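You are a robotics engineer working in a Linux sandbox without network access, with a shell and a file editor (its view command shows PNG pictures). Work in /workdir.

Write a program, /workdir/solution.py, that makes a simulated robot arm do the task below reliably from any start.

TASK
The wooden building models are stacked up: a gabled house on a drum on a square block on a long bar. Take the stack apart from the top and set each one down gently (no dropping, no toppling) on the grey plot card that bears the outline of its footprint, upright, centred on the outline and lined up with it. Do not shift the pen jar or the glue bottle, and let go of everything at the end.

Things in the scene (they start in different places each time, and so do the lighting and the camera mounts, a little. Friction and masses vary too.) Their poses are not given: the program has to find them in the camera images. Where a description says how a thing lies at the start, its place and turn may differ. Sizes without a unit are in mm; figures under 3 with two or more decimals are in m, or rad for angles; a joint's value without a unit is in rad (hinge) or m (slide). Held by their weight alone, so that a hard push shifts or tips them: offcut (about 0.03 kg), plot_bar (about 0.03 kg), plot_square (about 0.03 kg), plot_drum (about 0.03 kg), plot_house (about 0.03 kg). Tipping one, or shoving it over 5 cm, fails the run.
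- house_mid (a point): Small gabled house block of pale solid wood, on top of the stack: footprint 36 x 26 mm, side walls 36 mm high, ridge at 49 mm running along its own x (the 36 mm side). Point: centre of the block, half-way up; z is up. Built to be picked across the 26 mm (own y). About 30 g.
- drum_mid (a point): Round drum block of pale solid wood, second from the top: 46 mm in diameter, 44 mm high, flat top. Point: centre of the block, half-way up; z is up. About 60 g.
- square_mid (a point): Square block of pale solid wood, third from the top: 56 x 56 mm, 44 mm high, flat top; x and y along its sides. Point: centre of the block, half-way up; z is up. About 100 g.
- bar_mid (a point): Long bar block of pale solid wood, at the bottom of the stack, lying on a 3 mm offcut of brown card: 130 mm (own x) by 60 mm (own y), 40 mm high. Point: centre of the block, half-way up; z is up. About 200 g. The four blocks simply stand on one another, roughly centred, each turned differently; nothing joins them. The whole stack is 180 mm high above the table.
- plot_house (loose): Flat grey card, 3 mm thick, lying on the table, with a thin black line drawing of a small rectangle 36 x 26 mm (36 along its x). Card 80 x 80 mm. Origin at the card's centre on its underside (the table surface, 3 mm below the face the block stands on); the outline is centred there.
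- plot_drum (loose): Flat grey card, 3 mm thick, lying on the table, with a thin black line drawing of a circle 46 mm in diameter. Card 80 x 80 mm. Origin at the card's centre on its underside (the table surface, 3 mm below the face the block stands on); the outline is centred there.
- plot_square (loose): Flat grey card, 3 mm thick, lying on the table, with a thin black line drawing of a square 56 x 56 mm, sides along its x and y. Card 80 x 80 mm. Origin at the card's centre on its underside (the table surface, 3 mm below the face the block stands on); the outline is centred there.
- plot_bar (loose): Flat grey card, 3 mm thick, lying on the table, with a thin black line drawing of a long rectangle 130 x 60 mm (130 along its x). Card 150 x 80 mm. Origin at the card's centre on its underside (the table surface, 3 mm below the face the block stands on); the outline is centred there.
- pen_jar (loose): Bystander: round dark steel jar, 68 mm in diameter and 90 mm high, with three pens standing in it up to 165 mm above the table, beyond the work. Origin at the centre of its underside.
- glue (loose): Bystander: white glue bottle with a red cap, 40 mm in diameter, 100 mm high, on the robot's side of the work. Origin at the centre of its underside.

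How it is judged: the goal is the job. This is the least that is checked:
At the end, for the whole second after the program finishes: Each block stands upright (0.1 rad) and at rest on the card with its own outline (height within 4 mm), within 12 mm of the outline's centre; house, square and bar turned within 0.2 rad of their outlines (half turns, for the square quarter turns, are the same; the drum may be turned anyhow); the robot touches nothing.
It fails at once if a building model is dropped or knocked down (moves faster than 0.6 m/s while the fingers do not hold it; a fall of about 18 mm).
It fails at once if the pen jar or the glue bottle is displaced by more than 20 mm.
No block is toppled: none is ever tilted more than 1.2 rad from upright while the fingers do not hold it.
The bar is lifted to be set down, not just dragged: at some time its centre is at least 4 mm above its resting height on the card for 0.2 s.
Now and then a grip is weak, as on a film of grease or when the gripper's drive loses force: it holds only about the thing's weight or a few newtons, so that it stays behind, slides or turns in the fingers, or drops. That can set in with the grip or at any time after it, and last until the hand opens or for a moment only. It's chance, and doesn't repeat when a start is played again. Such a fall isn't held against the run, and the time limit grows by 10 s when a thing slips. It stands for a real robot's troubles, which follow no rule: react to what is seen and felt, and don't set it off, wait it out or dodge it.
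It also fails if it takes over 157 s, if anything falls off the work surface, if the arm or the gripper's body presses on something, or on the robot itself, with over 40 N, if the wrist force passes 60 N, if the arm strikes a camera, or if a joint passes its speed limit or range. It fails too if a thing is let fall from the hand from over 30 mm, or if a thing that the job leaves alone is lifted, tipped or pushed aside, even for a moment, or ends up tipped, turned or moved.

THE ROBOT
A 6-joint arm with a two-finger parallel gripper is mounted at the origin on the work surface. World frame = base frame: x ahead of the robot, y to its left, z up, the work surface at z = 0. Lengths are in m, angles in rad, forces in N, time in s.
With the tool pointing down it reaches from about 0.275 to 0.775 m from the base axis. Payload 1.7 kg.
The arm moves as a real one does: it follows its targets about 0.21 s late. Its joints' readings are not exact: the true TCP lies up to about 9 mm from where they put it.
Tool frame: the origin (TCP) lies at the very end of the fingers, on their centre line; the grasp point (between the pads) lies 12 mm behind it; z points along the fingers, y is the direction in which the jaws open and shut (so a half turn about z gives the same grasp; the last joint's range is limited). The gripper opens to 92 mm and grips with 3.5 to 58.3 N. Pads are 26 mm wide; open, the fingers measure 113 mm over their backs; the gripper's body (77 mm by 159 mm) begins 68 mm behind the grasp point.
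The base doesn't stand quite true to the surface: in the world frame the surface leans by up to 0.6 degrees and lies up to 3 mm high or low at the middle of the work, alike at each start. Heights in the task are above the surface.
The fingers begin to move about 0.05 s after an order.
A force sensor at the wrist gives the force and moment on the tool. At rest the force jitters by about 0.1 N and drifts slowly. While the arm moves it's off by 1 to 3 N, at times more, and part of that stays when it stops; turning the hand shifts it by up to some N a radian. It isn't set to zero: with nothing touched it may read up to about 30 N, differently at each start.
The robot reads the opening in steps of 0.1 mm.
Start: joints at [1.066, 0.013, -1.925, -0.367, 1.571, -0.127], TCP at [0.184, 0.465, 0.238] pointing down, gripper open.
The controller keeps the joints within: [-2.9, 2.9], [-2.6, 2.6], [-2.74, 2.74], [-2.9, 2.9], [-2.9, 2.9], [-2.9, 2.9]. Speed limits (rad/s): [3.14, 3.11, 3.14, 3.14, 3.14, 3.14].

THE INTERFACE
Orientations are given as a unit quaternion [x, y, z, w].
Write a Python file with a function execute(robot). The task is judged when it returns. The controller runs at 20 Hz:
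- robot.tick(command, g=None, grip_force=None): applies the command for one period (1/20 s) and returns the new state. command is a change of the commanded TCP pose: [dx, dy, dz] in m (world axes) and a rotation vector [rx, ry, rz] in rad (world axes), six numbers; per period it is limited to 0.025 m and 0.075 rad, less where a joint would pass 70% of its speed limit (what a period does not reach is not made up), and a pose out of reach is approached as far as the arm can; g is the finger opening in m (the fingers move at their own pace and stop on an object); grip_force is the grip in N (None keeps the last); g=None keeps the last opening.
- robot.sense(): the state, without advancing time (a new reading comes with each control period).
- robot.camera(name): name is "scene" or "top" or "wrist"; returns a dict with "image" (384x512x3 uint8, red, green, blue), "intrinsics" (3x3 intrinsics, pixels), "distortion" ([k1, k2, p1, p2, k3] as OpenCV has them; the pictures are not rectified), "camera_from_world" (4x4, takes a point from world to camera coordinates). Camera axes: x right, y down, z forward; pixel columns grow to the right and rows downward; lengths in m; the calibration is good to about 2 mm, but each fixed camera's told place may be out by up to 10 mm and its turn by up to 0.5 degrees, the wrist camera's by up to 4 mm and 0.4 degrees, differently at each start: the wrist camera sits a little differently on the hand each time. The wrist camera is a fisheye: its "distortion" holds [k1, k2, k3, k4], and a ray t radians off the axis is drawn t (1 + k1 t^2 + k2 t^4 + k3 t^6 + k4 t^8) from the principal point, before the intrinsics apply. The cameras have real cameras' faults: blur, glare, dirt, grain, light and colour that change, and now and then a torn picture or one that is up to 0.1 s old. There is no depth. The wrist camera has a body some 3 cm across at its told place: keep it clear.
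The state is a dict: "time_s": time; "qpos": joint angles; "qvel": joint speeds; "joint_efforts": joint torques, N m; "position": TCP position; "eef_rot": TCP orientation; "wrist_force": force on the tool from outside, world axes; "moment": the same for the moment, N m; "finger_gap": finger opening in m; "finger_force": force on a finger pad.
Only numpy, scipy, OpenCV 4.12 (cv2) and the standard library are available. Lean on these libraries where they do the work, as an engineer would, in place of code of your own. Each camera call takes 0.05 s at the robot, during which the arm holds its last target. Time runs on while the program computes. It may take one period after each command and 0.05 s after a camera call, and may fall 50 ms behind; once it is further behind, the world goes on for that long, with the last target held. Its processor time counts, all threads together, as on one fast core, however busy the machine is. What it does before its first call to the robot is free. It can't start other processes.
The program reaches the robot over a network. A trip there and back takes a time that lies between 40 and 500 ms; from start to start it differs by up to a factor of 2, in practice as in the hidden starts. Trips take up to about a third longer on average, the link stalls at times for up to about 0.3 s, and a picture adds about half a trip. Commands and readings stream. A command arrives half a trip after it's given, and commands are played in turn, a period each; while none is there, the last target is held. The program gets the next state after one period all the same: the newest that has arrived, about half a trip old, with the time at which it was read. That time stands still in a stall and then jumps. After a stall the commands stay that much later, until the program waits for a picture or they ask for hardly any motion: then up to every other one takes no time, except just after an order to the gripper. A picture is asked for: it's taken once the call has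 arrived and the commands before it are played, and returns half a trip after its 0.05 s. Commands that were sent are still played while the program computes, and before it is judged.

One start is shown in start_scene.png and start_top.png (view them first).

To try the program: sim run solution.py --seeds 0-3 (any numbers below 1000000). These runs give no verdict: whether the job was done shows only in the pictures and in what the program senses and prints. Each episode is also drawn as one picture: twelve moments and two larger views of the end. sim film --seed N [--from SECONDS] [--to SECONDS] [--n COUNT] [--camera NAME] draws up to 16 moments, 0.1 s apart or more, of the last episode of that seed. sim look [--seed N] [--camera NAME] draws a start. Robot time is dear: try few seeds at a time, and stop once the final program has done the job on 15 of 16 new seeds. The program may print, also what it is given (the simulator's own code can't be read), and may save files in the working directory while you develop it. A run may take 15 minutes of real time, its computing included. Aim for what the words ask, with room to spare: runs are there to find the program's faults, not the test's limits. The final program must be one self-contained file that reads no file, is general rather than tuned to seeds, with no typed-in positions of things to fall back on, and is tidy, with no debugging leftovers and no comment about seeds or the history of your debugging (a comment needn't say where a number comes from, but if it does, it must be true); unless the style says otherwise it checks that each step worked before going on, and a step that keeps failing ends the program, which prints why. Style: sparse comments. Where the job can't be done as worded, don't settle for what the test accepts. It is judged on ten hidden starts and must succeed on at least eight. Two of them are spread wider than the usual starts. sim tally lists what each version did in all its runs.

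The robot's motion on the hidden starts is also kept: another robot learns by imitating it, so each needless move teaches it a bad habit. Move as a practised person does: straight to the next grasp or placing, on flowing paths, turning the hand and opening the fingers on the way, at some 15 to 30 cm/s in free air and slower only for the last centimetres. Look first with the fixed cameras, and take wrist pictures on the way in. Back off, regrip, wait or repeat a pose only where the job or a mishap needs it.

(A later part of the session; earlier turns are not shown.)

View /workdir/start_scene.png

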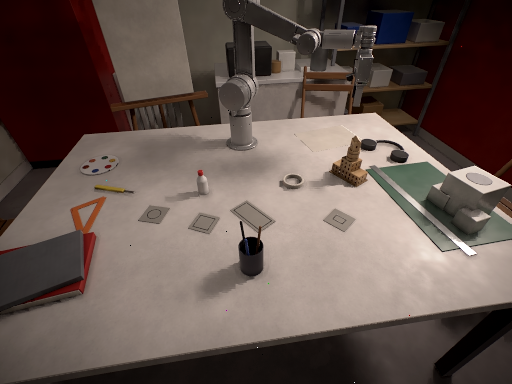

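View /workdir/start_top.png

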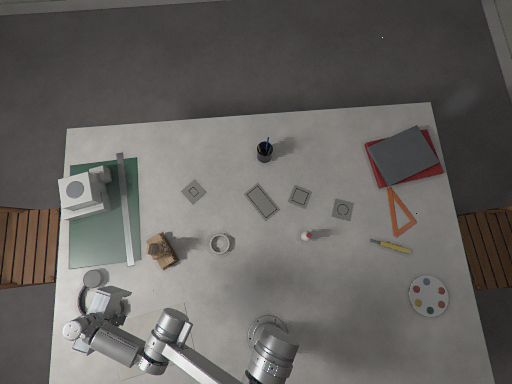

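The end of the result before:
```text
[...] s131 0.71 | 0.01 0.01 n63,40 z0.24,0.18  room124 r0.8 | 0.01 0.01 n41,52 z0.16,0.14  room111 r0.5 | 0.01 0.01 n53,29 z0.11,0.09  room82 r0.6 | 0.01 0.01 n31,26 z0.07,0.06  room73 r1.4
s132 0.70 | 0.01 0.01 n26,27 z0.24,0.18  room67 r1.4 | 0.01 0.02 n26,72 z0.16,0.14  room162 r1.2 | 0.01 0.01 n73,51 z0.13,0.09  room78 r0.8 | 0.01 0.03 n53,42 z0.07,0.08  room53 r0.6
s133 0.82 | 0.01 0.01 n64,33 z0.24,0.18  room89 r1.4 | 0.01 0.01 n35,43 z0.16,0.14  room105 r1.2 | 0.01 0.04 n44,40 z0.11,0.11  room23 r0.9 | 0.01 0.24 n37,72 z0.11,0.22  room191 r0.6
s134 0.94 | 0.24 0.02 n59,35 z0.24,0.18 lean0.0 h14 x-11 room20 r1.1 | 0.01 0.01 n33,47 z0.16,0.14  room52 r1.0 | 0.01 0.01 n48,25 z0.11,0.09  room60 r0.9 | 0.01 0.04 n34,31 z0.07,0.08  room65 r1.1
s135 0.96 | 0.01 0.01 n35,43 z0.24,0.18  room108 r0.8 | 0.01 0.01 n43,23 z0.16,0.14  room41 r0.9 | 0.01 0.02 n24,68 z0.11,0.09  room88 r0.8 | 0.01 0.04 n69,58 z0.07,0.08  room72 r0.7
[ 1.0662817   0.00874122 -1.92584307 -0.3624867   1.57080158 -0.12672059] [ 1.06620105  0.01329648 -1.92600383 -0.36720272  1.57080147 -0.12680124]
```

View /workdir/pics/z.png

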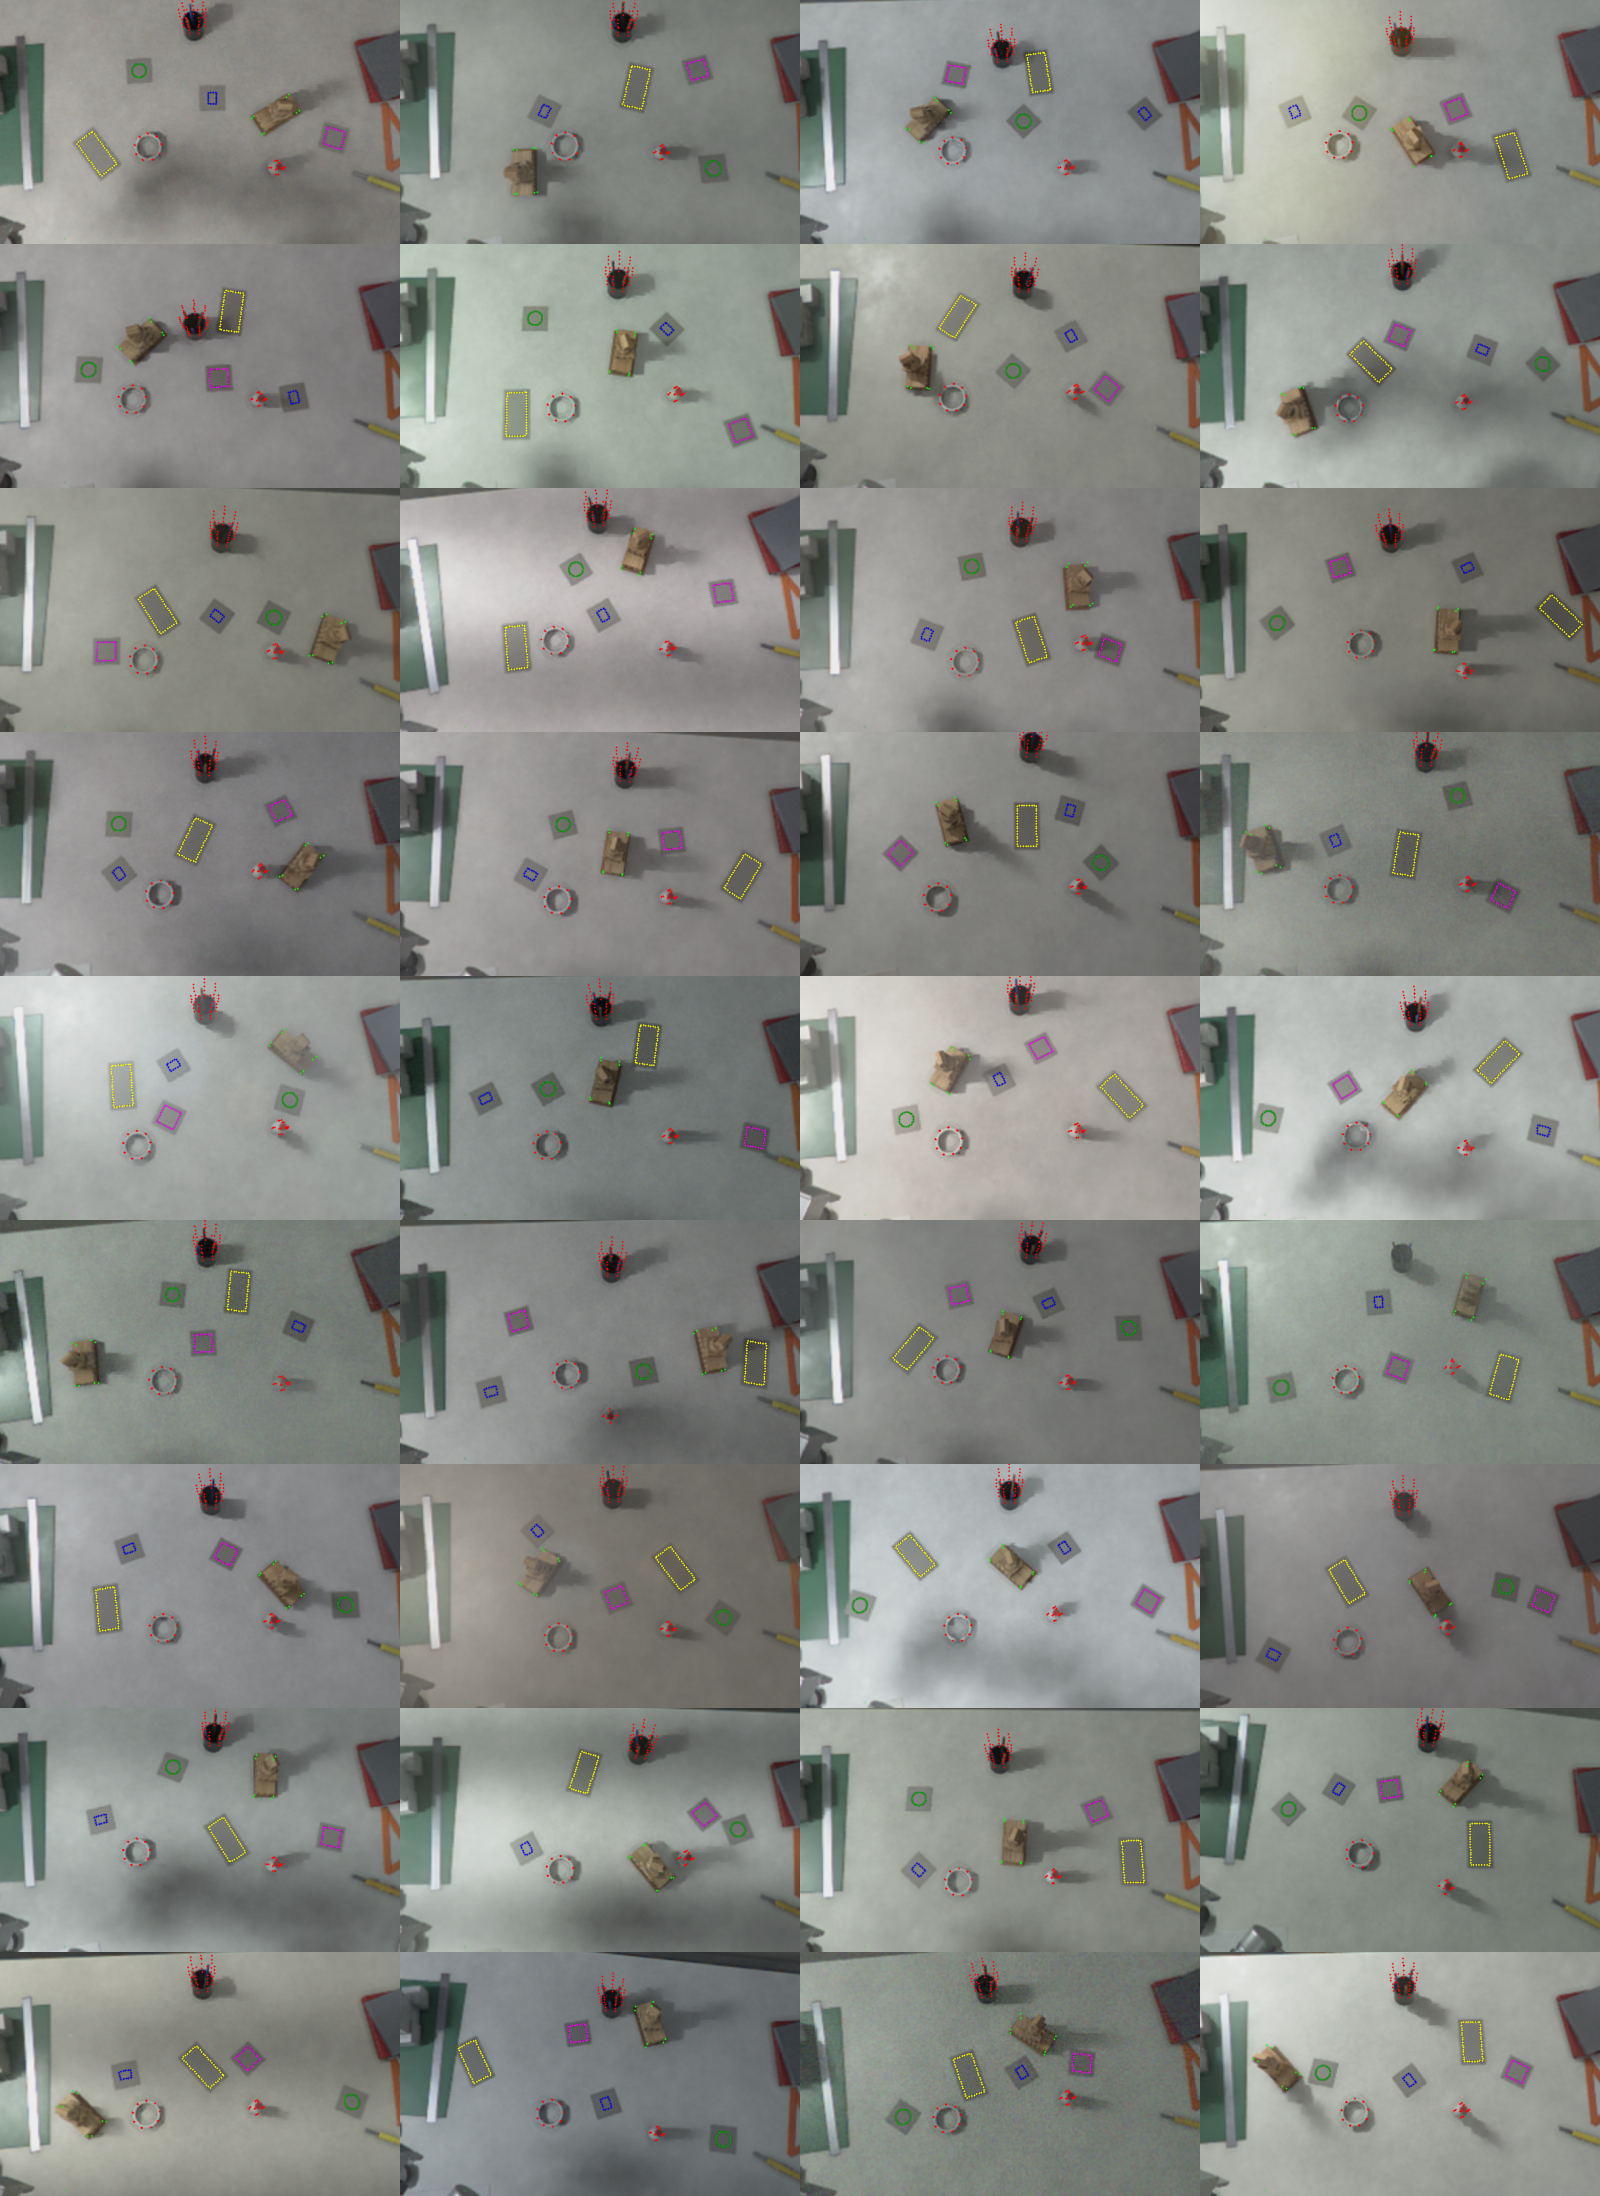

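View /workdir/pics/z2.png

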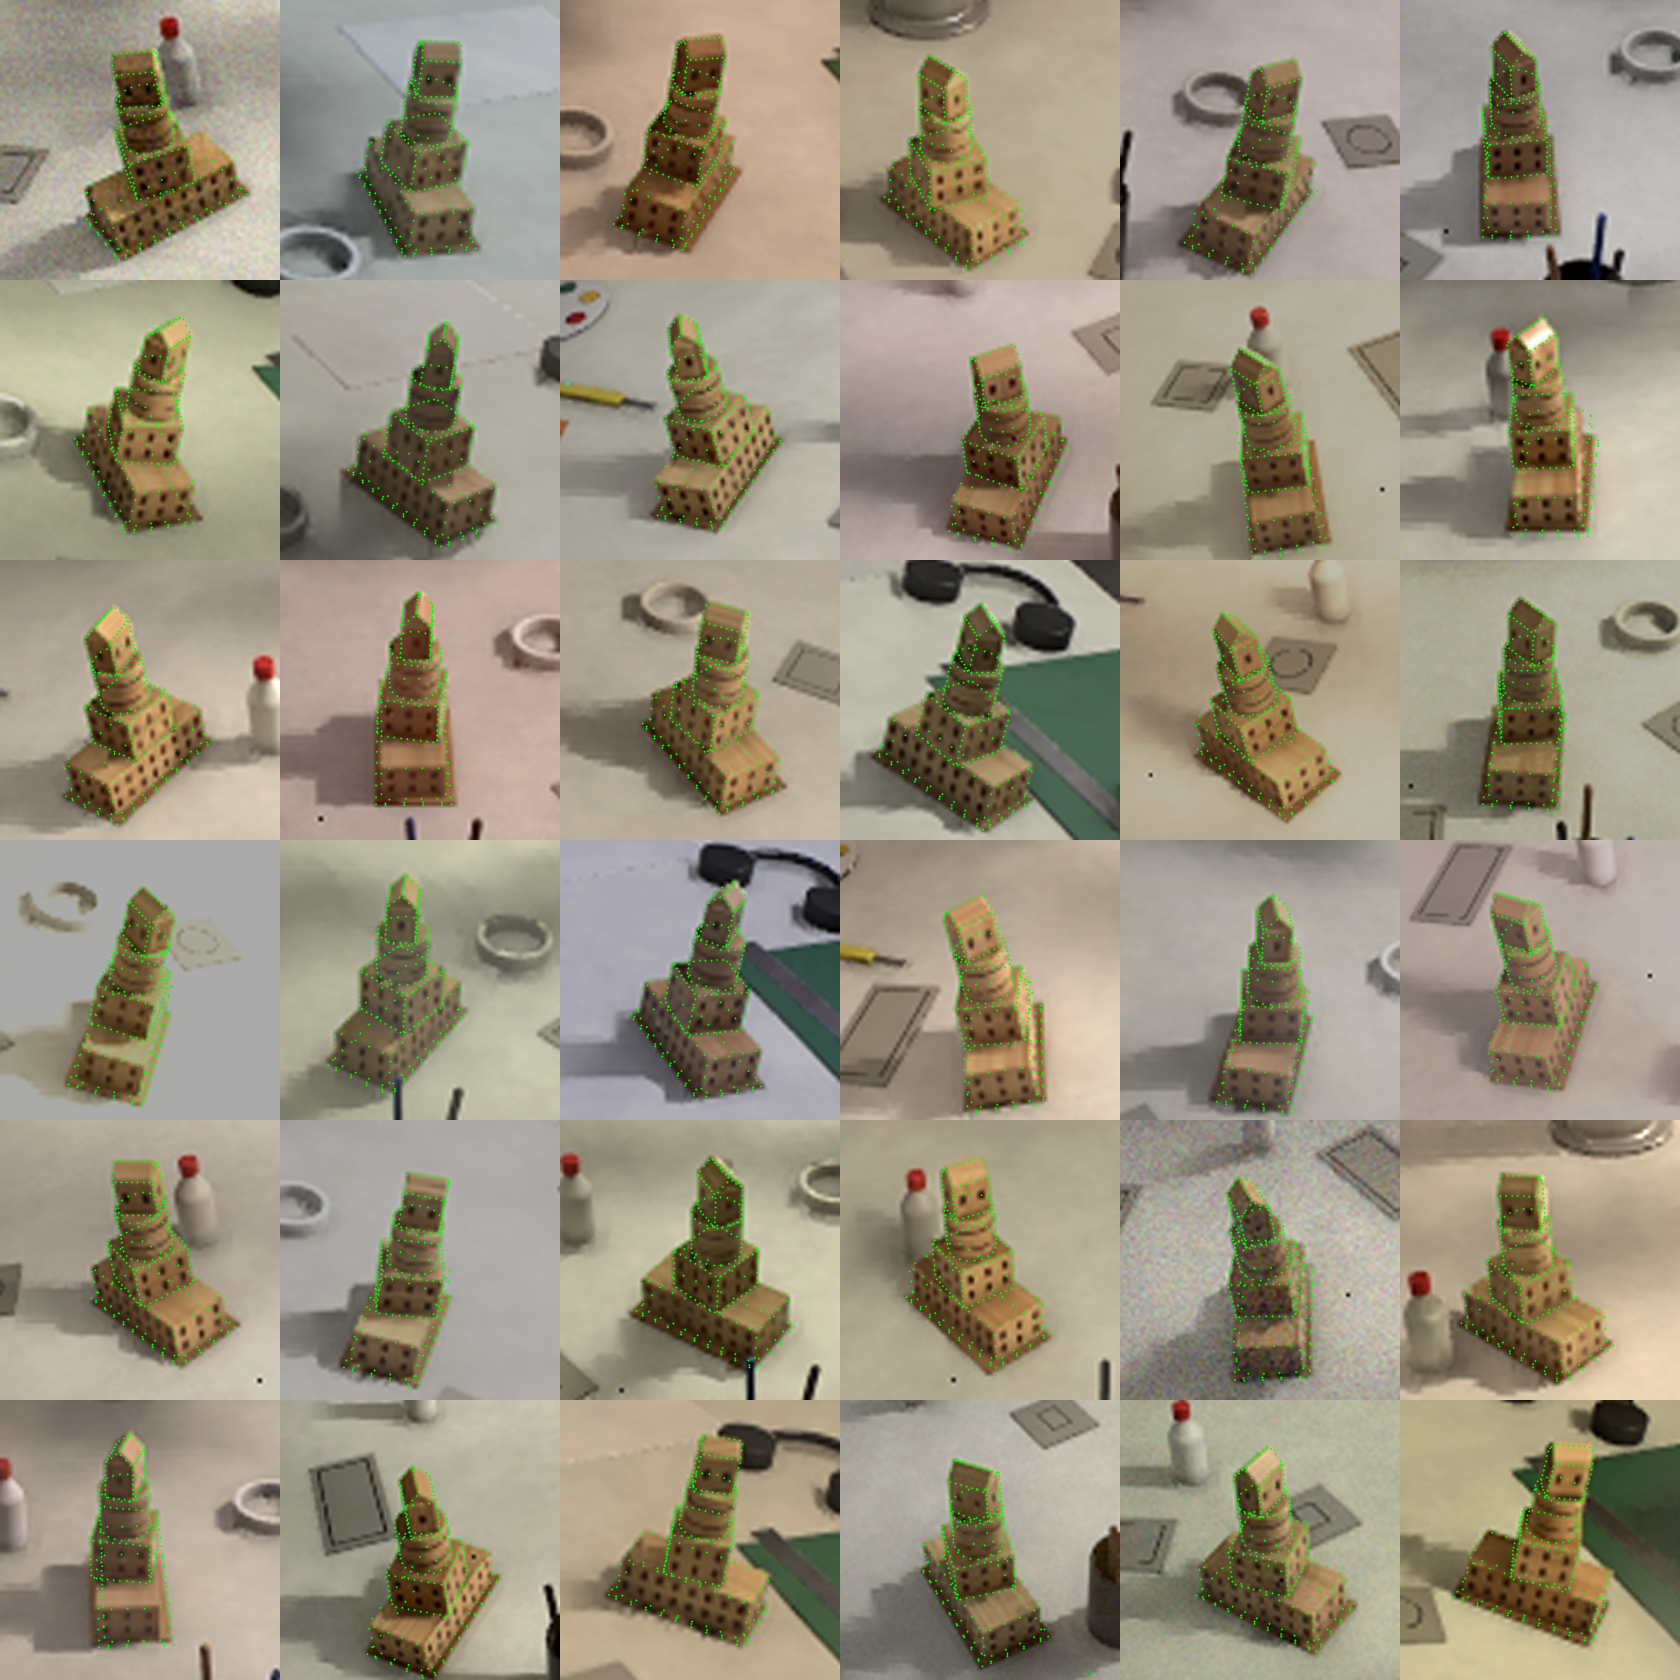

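```bash
cd /workdir && wc -l solution.py && sed -n 1,620p solution.py
```

```bash
cd /workdir && sed -n 620,1300p solution.py
```

```bash
cd /workdir && cat t16.py fake.py; ls data | head -100
```

```text
1249 solution.py
"""Take a stack of four wooden models apart and set each one down on its plot card.

The fixed cameras give the layout. A wrist picture above each block and each card refines it, and
shows how the block sits in the fingers. Poses are 4x4 matrices in the world frame.
"""
from functools import cached_property
from itertools import product

import cv2
import numpy as np
from scipy import fft
from scipy.spatial import ConvexHull
from scipy.spatial.distance import cdist
from scipy.spatial.transform import Rotation as Rot

cv2.setNumThreads(1)
RNG = np.random.default_rng(0)
F32 = np.float32
UP = np.array([0.0, 0.0, 1.0])
DT = 0.05
CARD = 0.003
SPEED, CLIMB, CREEP = 0.28, 0.2, 0.018
SPIN, JOINT_SPEED = 1.1, 1.6
MARGIN, EASE = 0.02, 0.012
ATTEMPTS = 5


class Failure(Exception):
    """The job cannot go on."""


class Blocked(Failure):
    """A block cannot be taken as things stand."""


class Mishap(Exception):
    """A step went wrong, and can be tried again."""


class Missing(Mishap):
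    """A block is not where it was expected."""


# ---------------------------------------------------------------- geometry

def pose(xyz=(0, 0, 0), yaw=0.0, rot=None):
    T = np.eye(4)
    T[:3, :3] = (Rot.from_rotvec(yaw * UP) if rot is None else rot).as_matrix()
    T[:3, 3] = xyz
    return T


def moved(T, d):
    T = T.copy()
    T[:3, 3] += d
    return T


def apply(T, pts):
    return pts @ T[:3, :3].T + T[:3, 3]


def yaw_of(T):
    return np.arctan2(T[1, 0], T[0, 0])


def lean_of(T):
    return np.arccos(np.clip(T[2, 2], -1, 1))


def wrap(a, period=2 * np.pi):
    return (a + period / 2) % period - period / 2


def rectangle(lx, ly):
    return np.array([[1, 1], [-1, 1], [-1, -1], [1, -1]]) * [lx / 2, ly / 2]


def circle(radius, n):
    a = np.arange(n) * 2 * np.pi / n
    return radius * np.c_[np.cos(a), np.sin(a)]


def prism(outline, *heights):
    return np.vstack([np.c_[outline, np.full(len(outline), z)] for z in heights])


def subdivide(a, b, step):
    """Midpoints and vectors of short pieces of the segment a-b."""
    n = max(1, round(np.linalg.norm(b - a) / step))
    return a + np.outer((np.arange(n) + 0.5) / n, b - a), np.tile((b - a) / n, (n, 1))


def blur(img, sigma):
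    return cv2.GaussianBlur(img, (0, 0), sigma)


def detail(img):
    return blur(img, 0.7) - blur(img, 2.0)


def relief(img):
    """Fine detail, evened out in contrast."""
    img = detail(img)
    return np.tanh(img / (np.sqrt(blur(img * img, 5)) + 0.008))


# ---------------------------------------------------------------- models

class Block:
    """A convex block, origin at the centre of its underside; `turn` is its symmetry (0: round)."""

    def __init__(self, name, corners, turn, marks=(), grip=0.0):
        self.name, self.corners, self.turn, self.grip = name, corners, turn, grip
        self.size = np.ptp(corners, axis=0)
        self.centre = self.size[2] / 2 * UP
        self.radius = np.linalg.norm(self.size) / 2
        hull = ConvexHull(corners)
        self.planes, face = np.unique(hull.equations.round(6) + 0.0, axis=0, return_inverse=True)
        rows, groups = [], {}
        for i, triangle in enumerate(hull.simplices):
            for k, j in enumerate(hull.neighbors[i]):
                if face[i] >= face[j]:
                    continue
                a, b = corners[np.delete(triangle, k)]
                na, nb = self.planes[face[i], :3], self.planes[face[j], :3]
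                if np.cross(na, nb) @ (b - a) < 0:
                    a, b = b, a
                edge = len(groups) if turn else (round(np.arctan2(a[1], a[0]) * 3 / np.pi), a[2])
                group = groups.setdefault(edge, len(groups))
                for p, d in zip(*subdivide(a, b, self.size.max() / 9)):
                    rows.append([*p, *d, face[i], face[j], group, na @ nb < 0.8])
        rows = np.array(rows)
        self.points, self.steps = rows[:, :3], rows[:, 3:6]
        self.left, self.right, group, self.sharp = rows[:, 6:].T.astype(int)
        self.groups = np.eye(len(groups), dtype=F32)[group]
        self.marks = np.reshape(marks, (-1, 3))
        self.mark_face = (self.marks @ self.planes[:, :3].T + self.planes[:, 3]).argmax(1)
        self.mark_weight = 0.012 if turn else 0.005

    def rests(self):
        """The ways it can lie on a level surface, each with the turn after which it looks the same."""
        yield np.eye(4), self.turn
        for axis in ("xy" if self.turn > 2 else "x"):
            T = pose(rot=Rot.from_euler(axis, np.pi / 2))
            yield moved(T, -apply(T, self.corners)[:, 2].min() * UP), 2 * np.pi

    def twins(self):
        """The turns about its own axis that leave the block looking the same."""
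        return [pose(yaw=a) for a in np.arange(0, 6.28, self.turn or np.pi / 6)]


def windows(lx, ly, nx, ny, *rows):
    along, across = ((np.arange(n) + 0.5) / n - 0.5 for n in (nx, ny))
    spots = [(a, s) for a in along for s in (-0.5, 0.5)] + [(s, a) for a in across for s in (-0.5, 0.5)]
    return prism(np.array(spots) * [lx, ly], *rows)


HOUSE = Block("house", np.vstack([prism(rectangle(0.036, 0.026), 0, 0.036), [[0.018, 0, 0.049], [-0.018, 0, 0.049]]]),
              np.pi, windows(0.036, 0.026, 2, 1, 0.0198), grip=10)
DRUM = Block("drum", prism(circle(0.0231, 20), 0, 0.044), 0, prism(circle(0.023, 20), 0.0132, 0.0317), grip=10)
SQUARE = Block("square", prism(rectangle(0.056, 0.056), 0, 0.044), np.pi / 2,
               windows(0.056, 0.056, 3, 3, 0.0132, 0.0317), grip=12)
BAR = Block("bar", prism(rectangle(0.13, 0.06), 0, 0.04), np.pi, windows(0.13, 0.06, 8, 3, 0.012, 0.0288), grip=14)
OFFCUT = Block("offcut", prism(rectangle(0.14, 0.07), -CARD, 0), np.pi)
BLOCKS = [HOUSE, DRUM, SQUARE, BAR]
LEVELS = {HOUSE: 0.128, DRUM: 0.084, SQUARE: 0.04, BAR: 0.0, OFFCUT: 0.0}
JAR = np.vstack([prism(circle(0.036, 14), 0.03, 0.06, 0.09), prism(circle(0.04, 14), 0.115, 0.14, 0.165),
                 prism(circle(0.018, 6), 0.165)])
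GLUE = np.vstack([prism(circle(0.02, 8), 0.02, 0.045, 0.07), prism(circle(0.012, 6), 0.085, 0.1)])
TAPE = prism(circle(0.042, 18), 0.006, 0.018)


class Card:
    """A plot card, origin at the centre of its upper face."""
    STEP, GRID = 0.00375, (216, 360)

    def __init__(self, block):
        self.outline = rectangle(*block.size[:2]) if block.turn else circle(0.023, 24)
        self.border = rectangle(0.15 if block is BAR else 0.08, 0.08)
        self.radius = np.linalg.norm(self.border[0])
        self.line = np.vstack([p for p, _ in self.pieces(self.outline, 0.004)])
        self.line_step = cv2.arcLength(self.outline.astype(F32), True) / len(self.line)
        sides = self.pieces(self.border + 0.0007 * np.sign(self.border), 0.008)  # with its rim of shadow
        self.points, self.steps = (np.vstack(x) for x in zip(*sides))
        self.groups = np.eye(4, dtype=F32)[np.repeat(range(4), [len(p) for p, _ in sides])]
        self.angles = np.arange(0, (block.turn or np.pi / 2) - 0.01, np.pi / (24 if block is BAR else 14))
        self.spectra = np.array([self.spectrum(yaw) for yaw in self.angles])

    @staticmethod
    def pieces(polygon, step):
        corners = prism(polygon, 0)
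        return [subdivide(a, b, step) for a, b in zip(corners, np.roll(corners, -1, 0))]

    def spectrum(self, yaw):
        """A drawing of the card from above, transformed for correlation."""
        n, fine = int(self.radius / self.STEP) + 3, 6
        img = np.zeros(((2 * n + 1) * fine,) * 2, F32)
        turn = pose(yaw=yaw)[:2, :2]
        border, outline = ((((p @ turn.T)[:, ::-1] / self.STEP + n + 0.5) * fine).astype(np.int32)
                           for p in (self.border, self.outline))
        cv2.fillConvexPoly(img, border, -0.2)
        cv2.polylines(img, [outline], True, -1.2, 2)
        img = detail(cv2.resize(img, (2 * n + 1,) * 2, interpolation=cv2.INTER_AREA))
        img = np.pad(img / np.linalg.norm(img), [(0, size - len(img)) for size in self.GRID])
        return fft.fft2(np.roll(img, (-n, -n), (0, 1))).conj()


CARDS = {block: Card(block) for block in BLOCKS}


# ---------------------------------------------------------------- fitting models to pictures

def channels(img, pic):
    """Log brightness, woodiness, redness and linear warmth, each relative to the table's colour."""
    table = np.median(pic["image"][100:280:4, 120:390:4].reshape(-1, 3), 0).astype(F32) + 1
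    img = img.astype(F32) / table + 0.2
    r, g, b = cv2.split(cv2.log(img))
    warm, red = r - b, r - g
    wood = np.minimum(warm, 0.45) - 2 * np.maximum(red - 0.6 * warm - 0.04, 0)
    return cv2.log(img @ F32([0.3, 0.5, 0.2])), wood.clip(0), 2 * red - warm, img @ F32([1, 0, -1])


def gradient(img):
    return np.dstack([cv2.Sobel(img, cv2.CV_32F, 1, 0, scale=1 / 8), cv2.Sobel(img, cv2.CV_32F, 0, 1, scale=1 / 8)])


def edges(img, sigma, knee):
    """The gradient, scaled so that any edge with a step well above `knee` peaks at about one."""
    g = gradient(blur(img, sigma)) * F32(2.5 * sigma)
    n = 2 * round(1.2 * sigma) + 1
    peak = cv2.dilate(cv2.magnitude(g[..., 0], g[..., 1]), np.ones((n, n), np.uint8))
    return g / (cv2.blur(peak, (n, n))[..., None] + knee)


def sample(img, u, v):
    return cv2.remap(img, u, v, cv2.INTER_LINEAR)


class Look:
    """An undistorted close-up of one place, cut from a picture of any camera."""
    HAND_ROW = 276  # the gripper's body fills the wrist picture below this row

    def __init__(self, pic, target, radius):
        T, K, D = pic["camera_from_world"], pic["intrinsics"], np.asarray(pic["distortion"])
        aim = apply(T, target)
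        self.range = np.linalg.norm(aim)
        turn = Rot.align_vectors([UP], [aim / self.range])[0].as_matrix()
        self.zoom = float(np.clip(60 * self.range / (radius * K[0, 0]), 1.0, 2.5))
        f = self.zoom * K[0, 0]
        self.scale = float(f / self.range)
        n = int(min(radius * self.scale, 170))
        new = np.array([[f, 0, n], [0, f, n], [0, 0, 1]])
        lens, rows = (cv2.fisheye, self.HAND_ROW) if len(D) == 4 else (cv2, 383)
        u, v = lens.initUndistortRectifyMap(K, D, turn, new, (2 * n + 1, 2 * n + 1), cv2.CV_32FC1)
        self.image = cv2.remap(pic["image"], u, v, cv2.INTER_CUBIC, borderMode=cv2.BORDER_REPLICATE)
        self.valid = (u > 0) & (u < 511) & (v > 0) & (v < rows)
        self.P = new @ turn @ T[:3]
        self.eye = np.linalg.inv(T)[:3, 3]
        self.light, self.wood, _, self.warmth = channels(self.image, pic)
        self.maps = {}

    def shift(self, d):
        """Correct the camera's place, so that what appeared shifted by d no longer does."""
        self.P = self.P @ pose(d)
        self.eye = self.eye - d

    def project(self, poses, pts):
        q = (self.P @ poses).astype(F32) @ np.vstack([pts.T, np.ones(len(pts))]).astype(F32)
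        depth = np.maximum(q[..., 2, :], 1e-3)
        return q[..., 0, :] / depth, q[..., 1, :] / depth

    def cover(self, things):
        """The pixels that convex things, given as (corners, pose), take up."""
        mask = np.zeros(self.light.shape, np.uint8)
        for corners, T in things:
            uv = np.stack(self.project(T, corners), -1).clip(-2000, 2000)
            cv2.fillConvexPoly(mask, (cv2.convexHull(uv) * 16).astype(np.int32), 1, shift=4)
        return mask

    def grown(self, mask, pixels):
        n = 2 * round(pixels * self.zoom) + 1
        return cv2.dilate(mask, np.ones((n, n), np.uint8))

    def unit(self, poses, centre):
        """A factor that takes the apparent size out of scores, which would else favour near poses."""
        distance = np.linalg.norm(poses[:, :3, :3] @ centre + poses[:, :3, 3] - self.eye, axis=1)
        return distance / (self.range * self.zoom)

    @cached_property
    def wooden(self):
        """1 on wood and 0 elsewhere."""
        wood = blur(self.wood, 0.6 * self.zoom)
        level = max(float(np.percentile(wood[::3, ::3], 96)), 0.12)
        return (wood / level * 1.5 - 0.2).clip(0, 1)

    def features(self, sigma):
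        """Maps of wood outlines and brightness edges, of bare background, and of dark marks."""
        if sigma not in self.maps:
            s = sigma * self.zoom
            wood = blur(self.wooden, s)
            outline = edges(self.warmth, s, 0.05) * (4 * wood * (1 - wood) + 0.3).clip(0, 1)[..., None]
            crease = edges(np.exp(self.light), 0.7 * s, 0.1)
            wide, fine = np.hypot(0.004 * self.scale, s), np.hypot(0.001 * self.scale, s / 2)
            dark = np.tanh((blur(self.light, wide) - blur(self.light, fine)) / 0.25)
            self.maps[sigma] = np.dstack([outline, crease]), (1 - wood / 0.3).clip(0), dark
        return self.maps[sigma]


class BlockMatch:
    """Scores poses of a block by its outline, its creases and its dark marks in one close-up.

    `front` things hide it and `behind` things are wood around it. With `anchor`, the block's
    present pose, they are taken to move along with it.
    """

    def __init__(self, look, block, front=(), behind=(), anchor=None):
        self.look, self.block = look, block
        self.seen = 1 - look.grown(look.cover(front) | ~look.valid, 1).astype(F32)
        self.alone = self.seen * (1 - blur(look.grown(look.cover(behind), 1).astype(F32), look.zoom))
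        self.masks = np.dstack([self.seen, self.alone])
        self.spots = np.vstack([block.points, block.marks])
        self.fixed = None if anchor is None else sample(self.masks, *look.project(anchor[None], self.spots))

    def __call__(self, poses, sigma):
        b, look, n = self.block, self.look, len(self.block.points)
        slopes, bare, dark = look.features(sigma)
        eye = np.einsum("hji,hj->hi", poses[:, :3, :3], look.eye - poses[:, :3, 3])
        facing = (eye @ b.planes[:, :3].T + b.planes[:, 3]) / look.range
        lit = (facing > 0).astype(F32)
        side, shown = lit[:, b.left] - lit[:, b.right], np.maximum(lit[:, b.left], lit[:, b.right])
        us, vs = look.project(poses, self.spots)
        masks = sample(self.masks, us, vs) if self.fixed is None else self.fixed
        u, v, seen, alone = us[:, :n], vs[:, :n], masks[:, :n, 0], masks[:, :n, 1]
        u1, v1 = look.project(poses, b.points + b.steps)
        nx, ny = v1 - v, u - u1
        g = sample(slopes, u, v)
        score = ((g[..., 0] * nx + g[..., 1] * ny) * side * alone).sum(1)
        crease = (g[..., 2] * nx + g[..., 3] * ny) * np.where(b.sharp, shown, side) * seen
        score += 0.6 * np.abs(crease @ b.groups).sum(1)
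        score -= (sample(bare, u, v) * cv2.magnitude(nx, ny) * shown * seen).sum(1)
        score = score * look.unit(poses, b.centre)
        if len(b.marks):
            weight = (3 * facing[:, b.mark_face]).clip(0, 1) * masks[:, n:, 0]
            score += (sample(dark, us[:, n:], vs[:, n:]) * weight).sum(1) * b.mark_weight * look.scale / look.zoom
        return score

    def convinces(self, T, score, least):
        """Whether enough edges match at T, with wood inside the block's outline and none just around it."""
        look = self.look
        inside = look.cover([(self.block.corners, T)])
        around = (look.grown(inside, 6) - look.grown(inside, 1)) * self.alone
        inside = inside * self.seen
        overlap = (inside * (2 * look.wooden).clip(0, 1)).sum() / (inside.sum() + (around * look.wooden).sum() + 1)
        quality = score * look.zoom / (look.scale * self.block.radius)
        return overlap > 0.85 and quality > least


class CardMatch:
    """Scores poses of a card by its drawn line and its border in one close-up."""

    def __init__(self, look, card, front=()):
        self.look, self.card, self.maps = look, card, {}
        self.seen = 1 - look.grown(look.cover(front) | ~look.valid, 3).astype(F32)
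        self.fixed = None

    def anchor(self, T):
        """From now on, count only the parts of the card that are in view at T."""
        self.fixed = [sample(self.seen, *self.look.project(T[None], p)) for p in (self.card.line, self.card.points)]

    def length_seen(self):
        line, border = (seen.sum() for seen in self.fixed)
        return (line * self.card.line_step + 0.5 * border * 0.008) * self.look.scale / self.look.zoom

    def __call__(self, poses, sigma):
        c, look = self.card, self.look
        if sigma not in self.maps:
            s = sigma * look.zoom
            line = (blur(look.light, 2 * s) - blur(look.light, 0.7 * s)).clip(-0.02)
            peak = blur(cv2.dilate(line, np.ones((2 * round(2 * s) + 1,) * 2, np.uint8)), s)
            self.maps[sigma] = line / (peak + 0.04 / sigma), edges(look.light, 0.7 * s, 0.06)
        line, border = self.maps[sigma]
        on_line, (u, v) = look.project(poses, c.line), look.project(poses, c.points)
        line_seen, border_seen = self.fixed or (sample(self.seen, *on_line), sample(self.seen, u, v))
        score = (sample(line, *on_line) * line_seen).sum(1) * c.line_step * look.scale / look.zoom
        u1, v1 = look.project(poses, c.points + c.steps)
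        g = sample(border, u, v)
        darker = ((g[..., 0] * (v - v1) + g[..., 1] * (u1 - u)) * border_seen) @ c.groups
        return score + 0.5 * np.maximum(darker, -0.4 * darker).sum(1) * look.unit(poses, np.zeros(3))


def nudge(T, pivot, d):
    """Poses made from T by shifts d[:, :3] and turns d[:, 3:] about a point of its own."""
    poses = np.tile(np.eye(4), (len(d), 1, 1))
    poses[:, :3, :3] = Rot.from_rotvec(d[:, 3:]).as_matrix() @ T[:3, :3]
    poses[:, :3, 3] = apply(T, pivot) + d[:, :3] - poses[:, :3, :3] @ pivot
    return poses


def fit(matches, T, spread, pivot=np.zeros(3), sigmas=(3, 3, 2, 2, 1, 1, 1, 1, 1, 1, 1), count=96, eye=None):
    """Cross-entropy search around T; `spread` is the doubt along and about the three axes.

    With `eye`, the doubt in z is taken along the line of sight from there.
    """
    axes = np.diag(np.asarray(spread, float))
    if eye is not None:
        sight = apply(T, pivot) - eye
        axes[2, :3] = sight / sight[2] * axes[2, 2]
    mean, root = np.zeros(6), np.diag(axes.any(1) * 1.0)
    weights = np.linspace(2, 0.2, count // 8)
    weights /= weights.sum()
    for i, sigma in enumerate(sigmas):
        d = mean + RNG.standard_normal((count if i else 2 * count, 6)) @ root.T
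        d[0] = mean
        poses = nudge(T, pivot, d @ axes)
        score = sum(m(poses, sigma) for m in matches) - 0.6 * (d ** 2).sum(1)
        best = d[np.argsort(-score)[:len(weights)]]
        scatter = (best - mean).T * weights @ (best - mean)
        root = np.linalg.cholesky(0.85 * scatter + 0.12 * root @ root.T + 1e-12 * np.eye(6))
        mean = weights @ best
    T = nudge(T, pivot, mean[None] @ axes)
    return T[0], sum(m(T, sigmas[-1]) for m in matches)[0]


def resting(xy, z, yaw):
    return [xy, xy, z, 0, 0, yaw]


def match_among(look, blocks, block, front=(), rigid=False):
    """A match for one block, minding the others: higher ones hide it, lower ones lie behind it."""
    level = apply(blocks[block], block.centre)[2] if block is not OFFCUT else -1
    front, behind = list(front), []
    for other, T in blocks.items():
        if other is not block:
            (front if apply(T, other.corners)[:, 2].min() > level else behind).append((other.corners, T))
    return BlockMatch(look, block, front, behind, blocks[block] if rigid else None)


def register(look, blocks, chosen, spread, front=(), **search):
    """The common shift of the chosen blocks that explains a close-up best."""
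    parts = [lambda poses, sigma, m=match_among(look, blocks, b, front, True), T=blocks[b]: m(poses @ T, sigma)
             for b in chosen]
    return fit(parts, np.eye(4), spread, **search)[0][:3, 3]


def best_fit(matches, starts, spread, pivot, **search):
    return max((fit(matches, T, spread, pivot, **search) for T in starts), key=lambda found: found[1])


def stray_wood(pic, known, slack):
    """Lines of sight (eye, direction) to thick patches of wood that are none of the known blocks."""
    T, K, D = pic["camera_from_world"], pic["intrinsics"], np.asarray(pic["distortion"])
    lens = cv2.fisheye if len(D) == 4 else cv2
    wood = (blur(channels(pic["image"], pic)[1], 1) > 0.13).astype(np.uint8)
    if lens is not cv2:
        wood[Look.HAND_ROW:] = 0
    taken = np.zeros_like(wood)
    for block, place in known.items():
        pts = apply(T @ place, np.vstack([block.corners, block.points]))
        if pts[:, 2].min() > 0.01:
            uv = lens.projectPoints(pts[None], np.zeros(3), np.zeros(3), K, D)[0]
            cv2.fillConvexPoly(taken, cv2.convexHull(uv.reshape(-1, 2).astype(np.int32)), 1)
    wood[cv2.dilate(taken, np.ones((2 * slack + 1,) * 2, np.uint8)) > 0] = 0
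    wood = cv2.morphologyEx(wood, cv2.MORPH_OPEN, np.ones((5, 5), np.uint8))
    world = np.linalg.inv(T)
    return [(world[:3, 3], world[:3, :3] @ np.r_[lens.undistortPoints(centre[None, None], K, D)[0, 0], 1])
            for centre in cv2.connectedComponentsWithStats(wood)[3][1:]]


def meet(sight, z):
    eye, direction = sight
    return eye + direction * (z - eye[2]) / min(direction[2], -1e-3)


# ---------------------------------------------------------------- the layout, from the fixed cameras

class Plan:
    """A fixed camera's picture, which can be laid onto any level plane."""
    STEP = 0.0025
    X, Y = np.meshgrid(np.arange(0.16, 0.97, STEP), np.arange(-0.66, 0.66, STEP), indexing="ij")
    REACH = np.abs(np.hypot(X, Y) - 0.53) < 0.27

    def __init__(self, pic):
        self.pic = pic
        self.P = pic["intrinsics"] @ pic["camera_from_world"][:3]
        img = cv2.undistort(pic["image"], pic["intrinsics"], np.asarray(pic["distortion"]))
        self.light, self.wood, self.red, _ = channels(img, pic)

    def at(self, channel, z):
        grid = np.array([[0, self.STEP, self.X[0, 0]], [self.STEP, 0, self.Y[0, 0]], [0, 0, z], [0, 0, 1]])
        return cv2.warpPerspective(channel, self.P @ grid, self.X.shape[::-1], borderMode=cv2.BORDER_REPLICATE,
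                                   flags=cv2.INTER_LINEAR | cv2.WARP_INVERSE_MAP)

    def spot(self, channel, z, radius):
        """How much a patch at height z stands out from what is around it."""
        img, n = self.at(channel, z), 2 * round(radius / self.STEP * 0.8) + 1
        return cv2.blur(img, (n, n)) - cv2.blur(img, (3 * n, 3 * n))

    def solid_wood(self, z, width):
        n = round(width / self.STEP) | 1
        return cv2.blur(cv2.erode(blur(self.at(self.wood, z), 1.5), np.ones((n, n), np.uint8)), (9, 9)).clip(0)

    @classmethod
    def peak(cls, score, least, what):
        i = np.unravel_index(score.argmax(), score.shape)
        if score[i] < least:
            raise Mishap(f"cannot see {what}")
        return np.array([cls.X[i], cls.Y[i], 0.0])

    @classmethod
    def away(cls, p, radius):
        return np.hypot(cls.X - p[0], cls.Y - p[1]) > radius


def find_stack(top, scene):
    column = np.mean([scene.solid_wood(z, 0.015) for z in (0.03, 0.07, 0.11, 0.14)], 0)
    guess = Plan.peak(np.sqrt(column * top.solid_wood(0.05, 0.04)) * Plan.REACH, 0.04, "the stack")
    above = Look(top.pic, guess + 0.06 * UP, 0.13)
    wood = blur(above.wood, above.zoom)
    wood = (2 * wood / np.percentile(wood, 93)).clip(0, 1) - 0.5
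    slab = np.mgrid[-0.066:0.067:0.006, -0.03:0.031:0.006, 0.02:0.021].reshape(3, -1).T
    base = fit([lambda poses, _: sample(wood, *above.project(poses, slab)).sum(1)],
               pose(guess + CARD * UP), resting(0.012, 0, 1.2), count=160)[0]
    stack = {block: moved(base, z * UP) for block, z in LEVELS.items()}
    side = Look(scene.pic, base[:3, 3] + 0.08 * UP, 0.14)
    for look, doubt in ((above, 0.004), (side, 0.012)):
        look.shift(register(look, stack, [HOUSE, DRUM, BAR, OFFCUT], resting(doubt, 0, 0),
                            sigmas=(2, 2, 1, 1, 1), count=64))
    for block in (BAR, SQUARE, HOUSE, DRUM):
        matches = [match_among(look, stack, block) for look in (above, side)]
        turns = np.arange(0, block.turn - 0.01, np.pi / 6) if block in (SQUARE, HOUSE) else [0]
        stack[block] = best_fit(matches, [stack[block] @ pose(yaw=a) for a in turns],
                                resting(0.003, 0, 0.2 * (block.turn > 0)), block.centre, sigmas=(1,) * 4, count=48)[0]
        stack[OFFCUT] = stack[BAR]
    return stack


def find_jar(top, scene):
    a, b = (np.min([-v.spot(v.light, z, 0.03) for z in (0.03, 0.07)], 0).clip(0) for v in (top, scene))
    rough = Plan.peak(np.sqrt(a * b) * Plan.away((0, 0), 0.3), 0.15, "the pen jar")
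    return Plan.peak(-top.spot(top.light, 0.048, 0.036) * ~Plan.away(rough, 0.03), 0.05, "the pen jar")


def find_glue(top, scene, stack, jar):
    a, b = (v.spot(v.red, 0.092, 0.01).clip(0) for v in (top, scene))
    b = cv2.dilate(b, np.ones((19, 19), np.uint8))
    free = Plan.away(stack, 0.06) & Plan.away(jar, 0.08) & Plan.away((0, 0), 0.15) & ~Plan.away((0, 0), 0.65)
    return Plan.peak(np.sqrt(a * (b + 0.05)) * free, 0.06, "the glue bottle")


def find_tape(top, scene):
    """Points on the roll of tape that lies among the work, or none if no such ring shows."""
    r = np.hypot(*np.mgrid[-22:23, -22:23]) * Plan.STEP
    ring = detail(np.exp(-((r - 0.037) / 0.005) ** 2).astype(F32))
    a, b = (cv2.filter2D(relief(v.at(v.light, 0.018)), -1, ring / np.linalg.norm(ring)) for v in (top, scene))
    score = (a + 0.5 * cv2.dilate(b, np.ones((17, 17), np.uint8))) * Plan.REACH
    return TAPE + Plan.peak(score, 0, "the tape") if score.max() > 12 else TAPE[:0]


def find_cards(top, scene, stack):
    """Template search of both pictures; the cards claim their places in order of confidence."""
    size = tuple(int(n * Plan.STEP / Card.STEP) for n in Plan.X.shape[::-1])
    X, Y = (cv2.resize(g, size) for g in (Plan.X, Plan.Y))
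    views = [relief(cv2.resize(v.at(v.light, CARD), size, interpolation=cv2.INTER_AREA)) for v in (top, scene)]
    spectrum = fft.fft2(views[0] + 1j * views[1], Card.GRID)
    slack = np.ones((11, 11), np.uint8)
    maps = {block: np.array([m.real + 0.8 * cv2.dilate(m.imag.copy(), slack)
                             for m in fft.ifft2(card.spectra * spectrum)[:, :size[1], :size[0]]])
            for block, card in CARDS.items()}
    best = {block: m.max(0) / np.sqrt(CARDS[block].radius) for block, m in maps.items()}
    free = (np.hypot(X - stack[0], Y - stack[1]) > 0.07) & (np.abs(np.hypot(X, Y) - 0.53) < 0.28)
    found = {}
    while best:
        block = max(best, key=lambda b: (best[b] * free).max())
        score, card = best.pop(block) * free, CARDS[block]
        i, j = np.unravel_index(score.argmax(), score.shape)
        if score[i, j] < 36:
            raise Mishap(f"cannot see the {block.name}'s card")
        T = pose([X[i, j], Y[i, j], CARD], card.angles[maps[block][:, i, j].argmax()])
        free &= np.hypot(X - X[i, j], Y - Y[i, j]) > 0.07
        match = CardMatch(Look(top.pic, T[:3, 3], card.radius + 0.025), card)
        found[block] = fit([match], T, resting(0.003, 0, 0.08), sigmas=(1,) * 5, count=64)[0]
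    return found


# ---------------------------------------------------------------- reach, clearance and paths

def joints(poses):
    """Joint angles for tool poses, whether they are within reach, and two points inside the last link.

    The lengths are fitted to the arm's own readings; upper arm and forearm are taken as equal.
    """
    x, y, z, p = np.moveaxis(poses[:, :3], 2, 0)
    wrist = p - 0.224 * z
    radial = np.sqrt(np.maximum(wrist[:, 0] ** 2 + wrist[:, 1] ** 2 - 0.0632 ** 2, 1e-6))
    q1 = np.arctan2(wrist[:, 1], wrist[:, 0]) - np.arctan2(0.0632, radial)
    out = np.c_[np.cos(q1), np.sin(q1), 0 * q1]
    pitch = np.arctan2(-z[:, 2], (z * out).sum(1))
    link = out * np.sin(pitch)[:, None] + np.outer(np.cos(pitch), UP)
    dx, dz = radial - 0.1993 * np.sin(pitch), wrist[:, 2] - 0.2596 - 0.1993 * np.cos(pitch)
    q3 = -2 * np.arccos(np.minimum(np.hypot(dx, dz) / 0.6291, 1))
    q2 = np.arctan2(dx, dz) + q3 / 2
    q5 = np.arccos(np.clip(-np.cross(out, z)[:, 2], -1, 1))
    q6 = np.arctan2(-(link * y).sum(1), (link * x).sum(1))
    ok = (q3 > -2.72) & (q3 < -0.25) & (np.abs(q6) < 2.75) & (dz > -0.16) & (dx > 0.07)
    return np.c_[q1, q2, q3, pitch - q2 + q3, q5, q6], ok, (wrist - 0.07 * link, wrist - 0.17 * link)


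def box(x, y, z):
    """A box in the tool's frame, as its two extreme corners."""
    return np.array([x, y, z]).T


def hand_boxes(gap):
    """Fingers, gripper body, camera and wrist."""
    back = gap / 2 + 0.0105
    return [box((-0.013, 0.013), (-back, back), (-0.08, 0)),
            box((-0.0385, 0.0385), (-0.08, 0.08), (-0.16, -0.08)),
            box((0.06, 0.1), (0.0, 0.04), (-0.185, -0.14)),
            box((-0.045, 0.045), (-0.045, 0.045), (-0.27, -0.16))]
```

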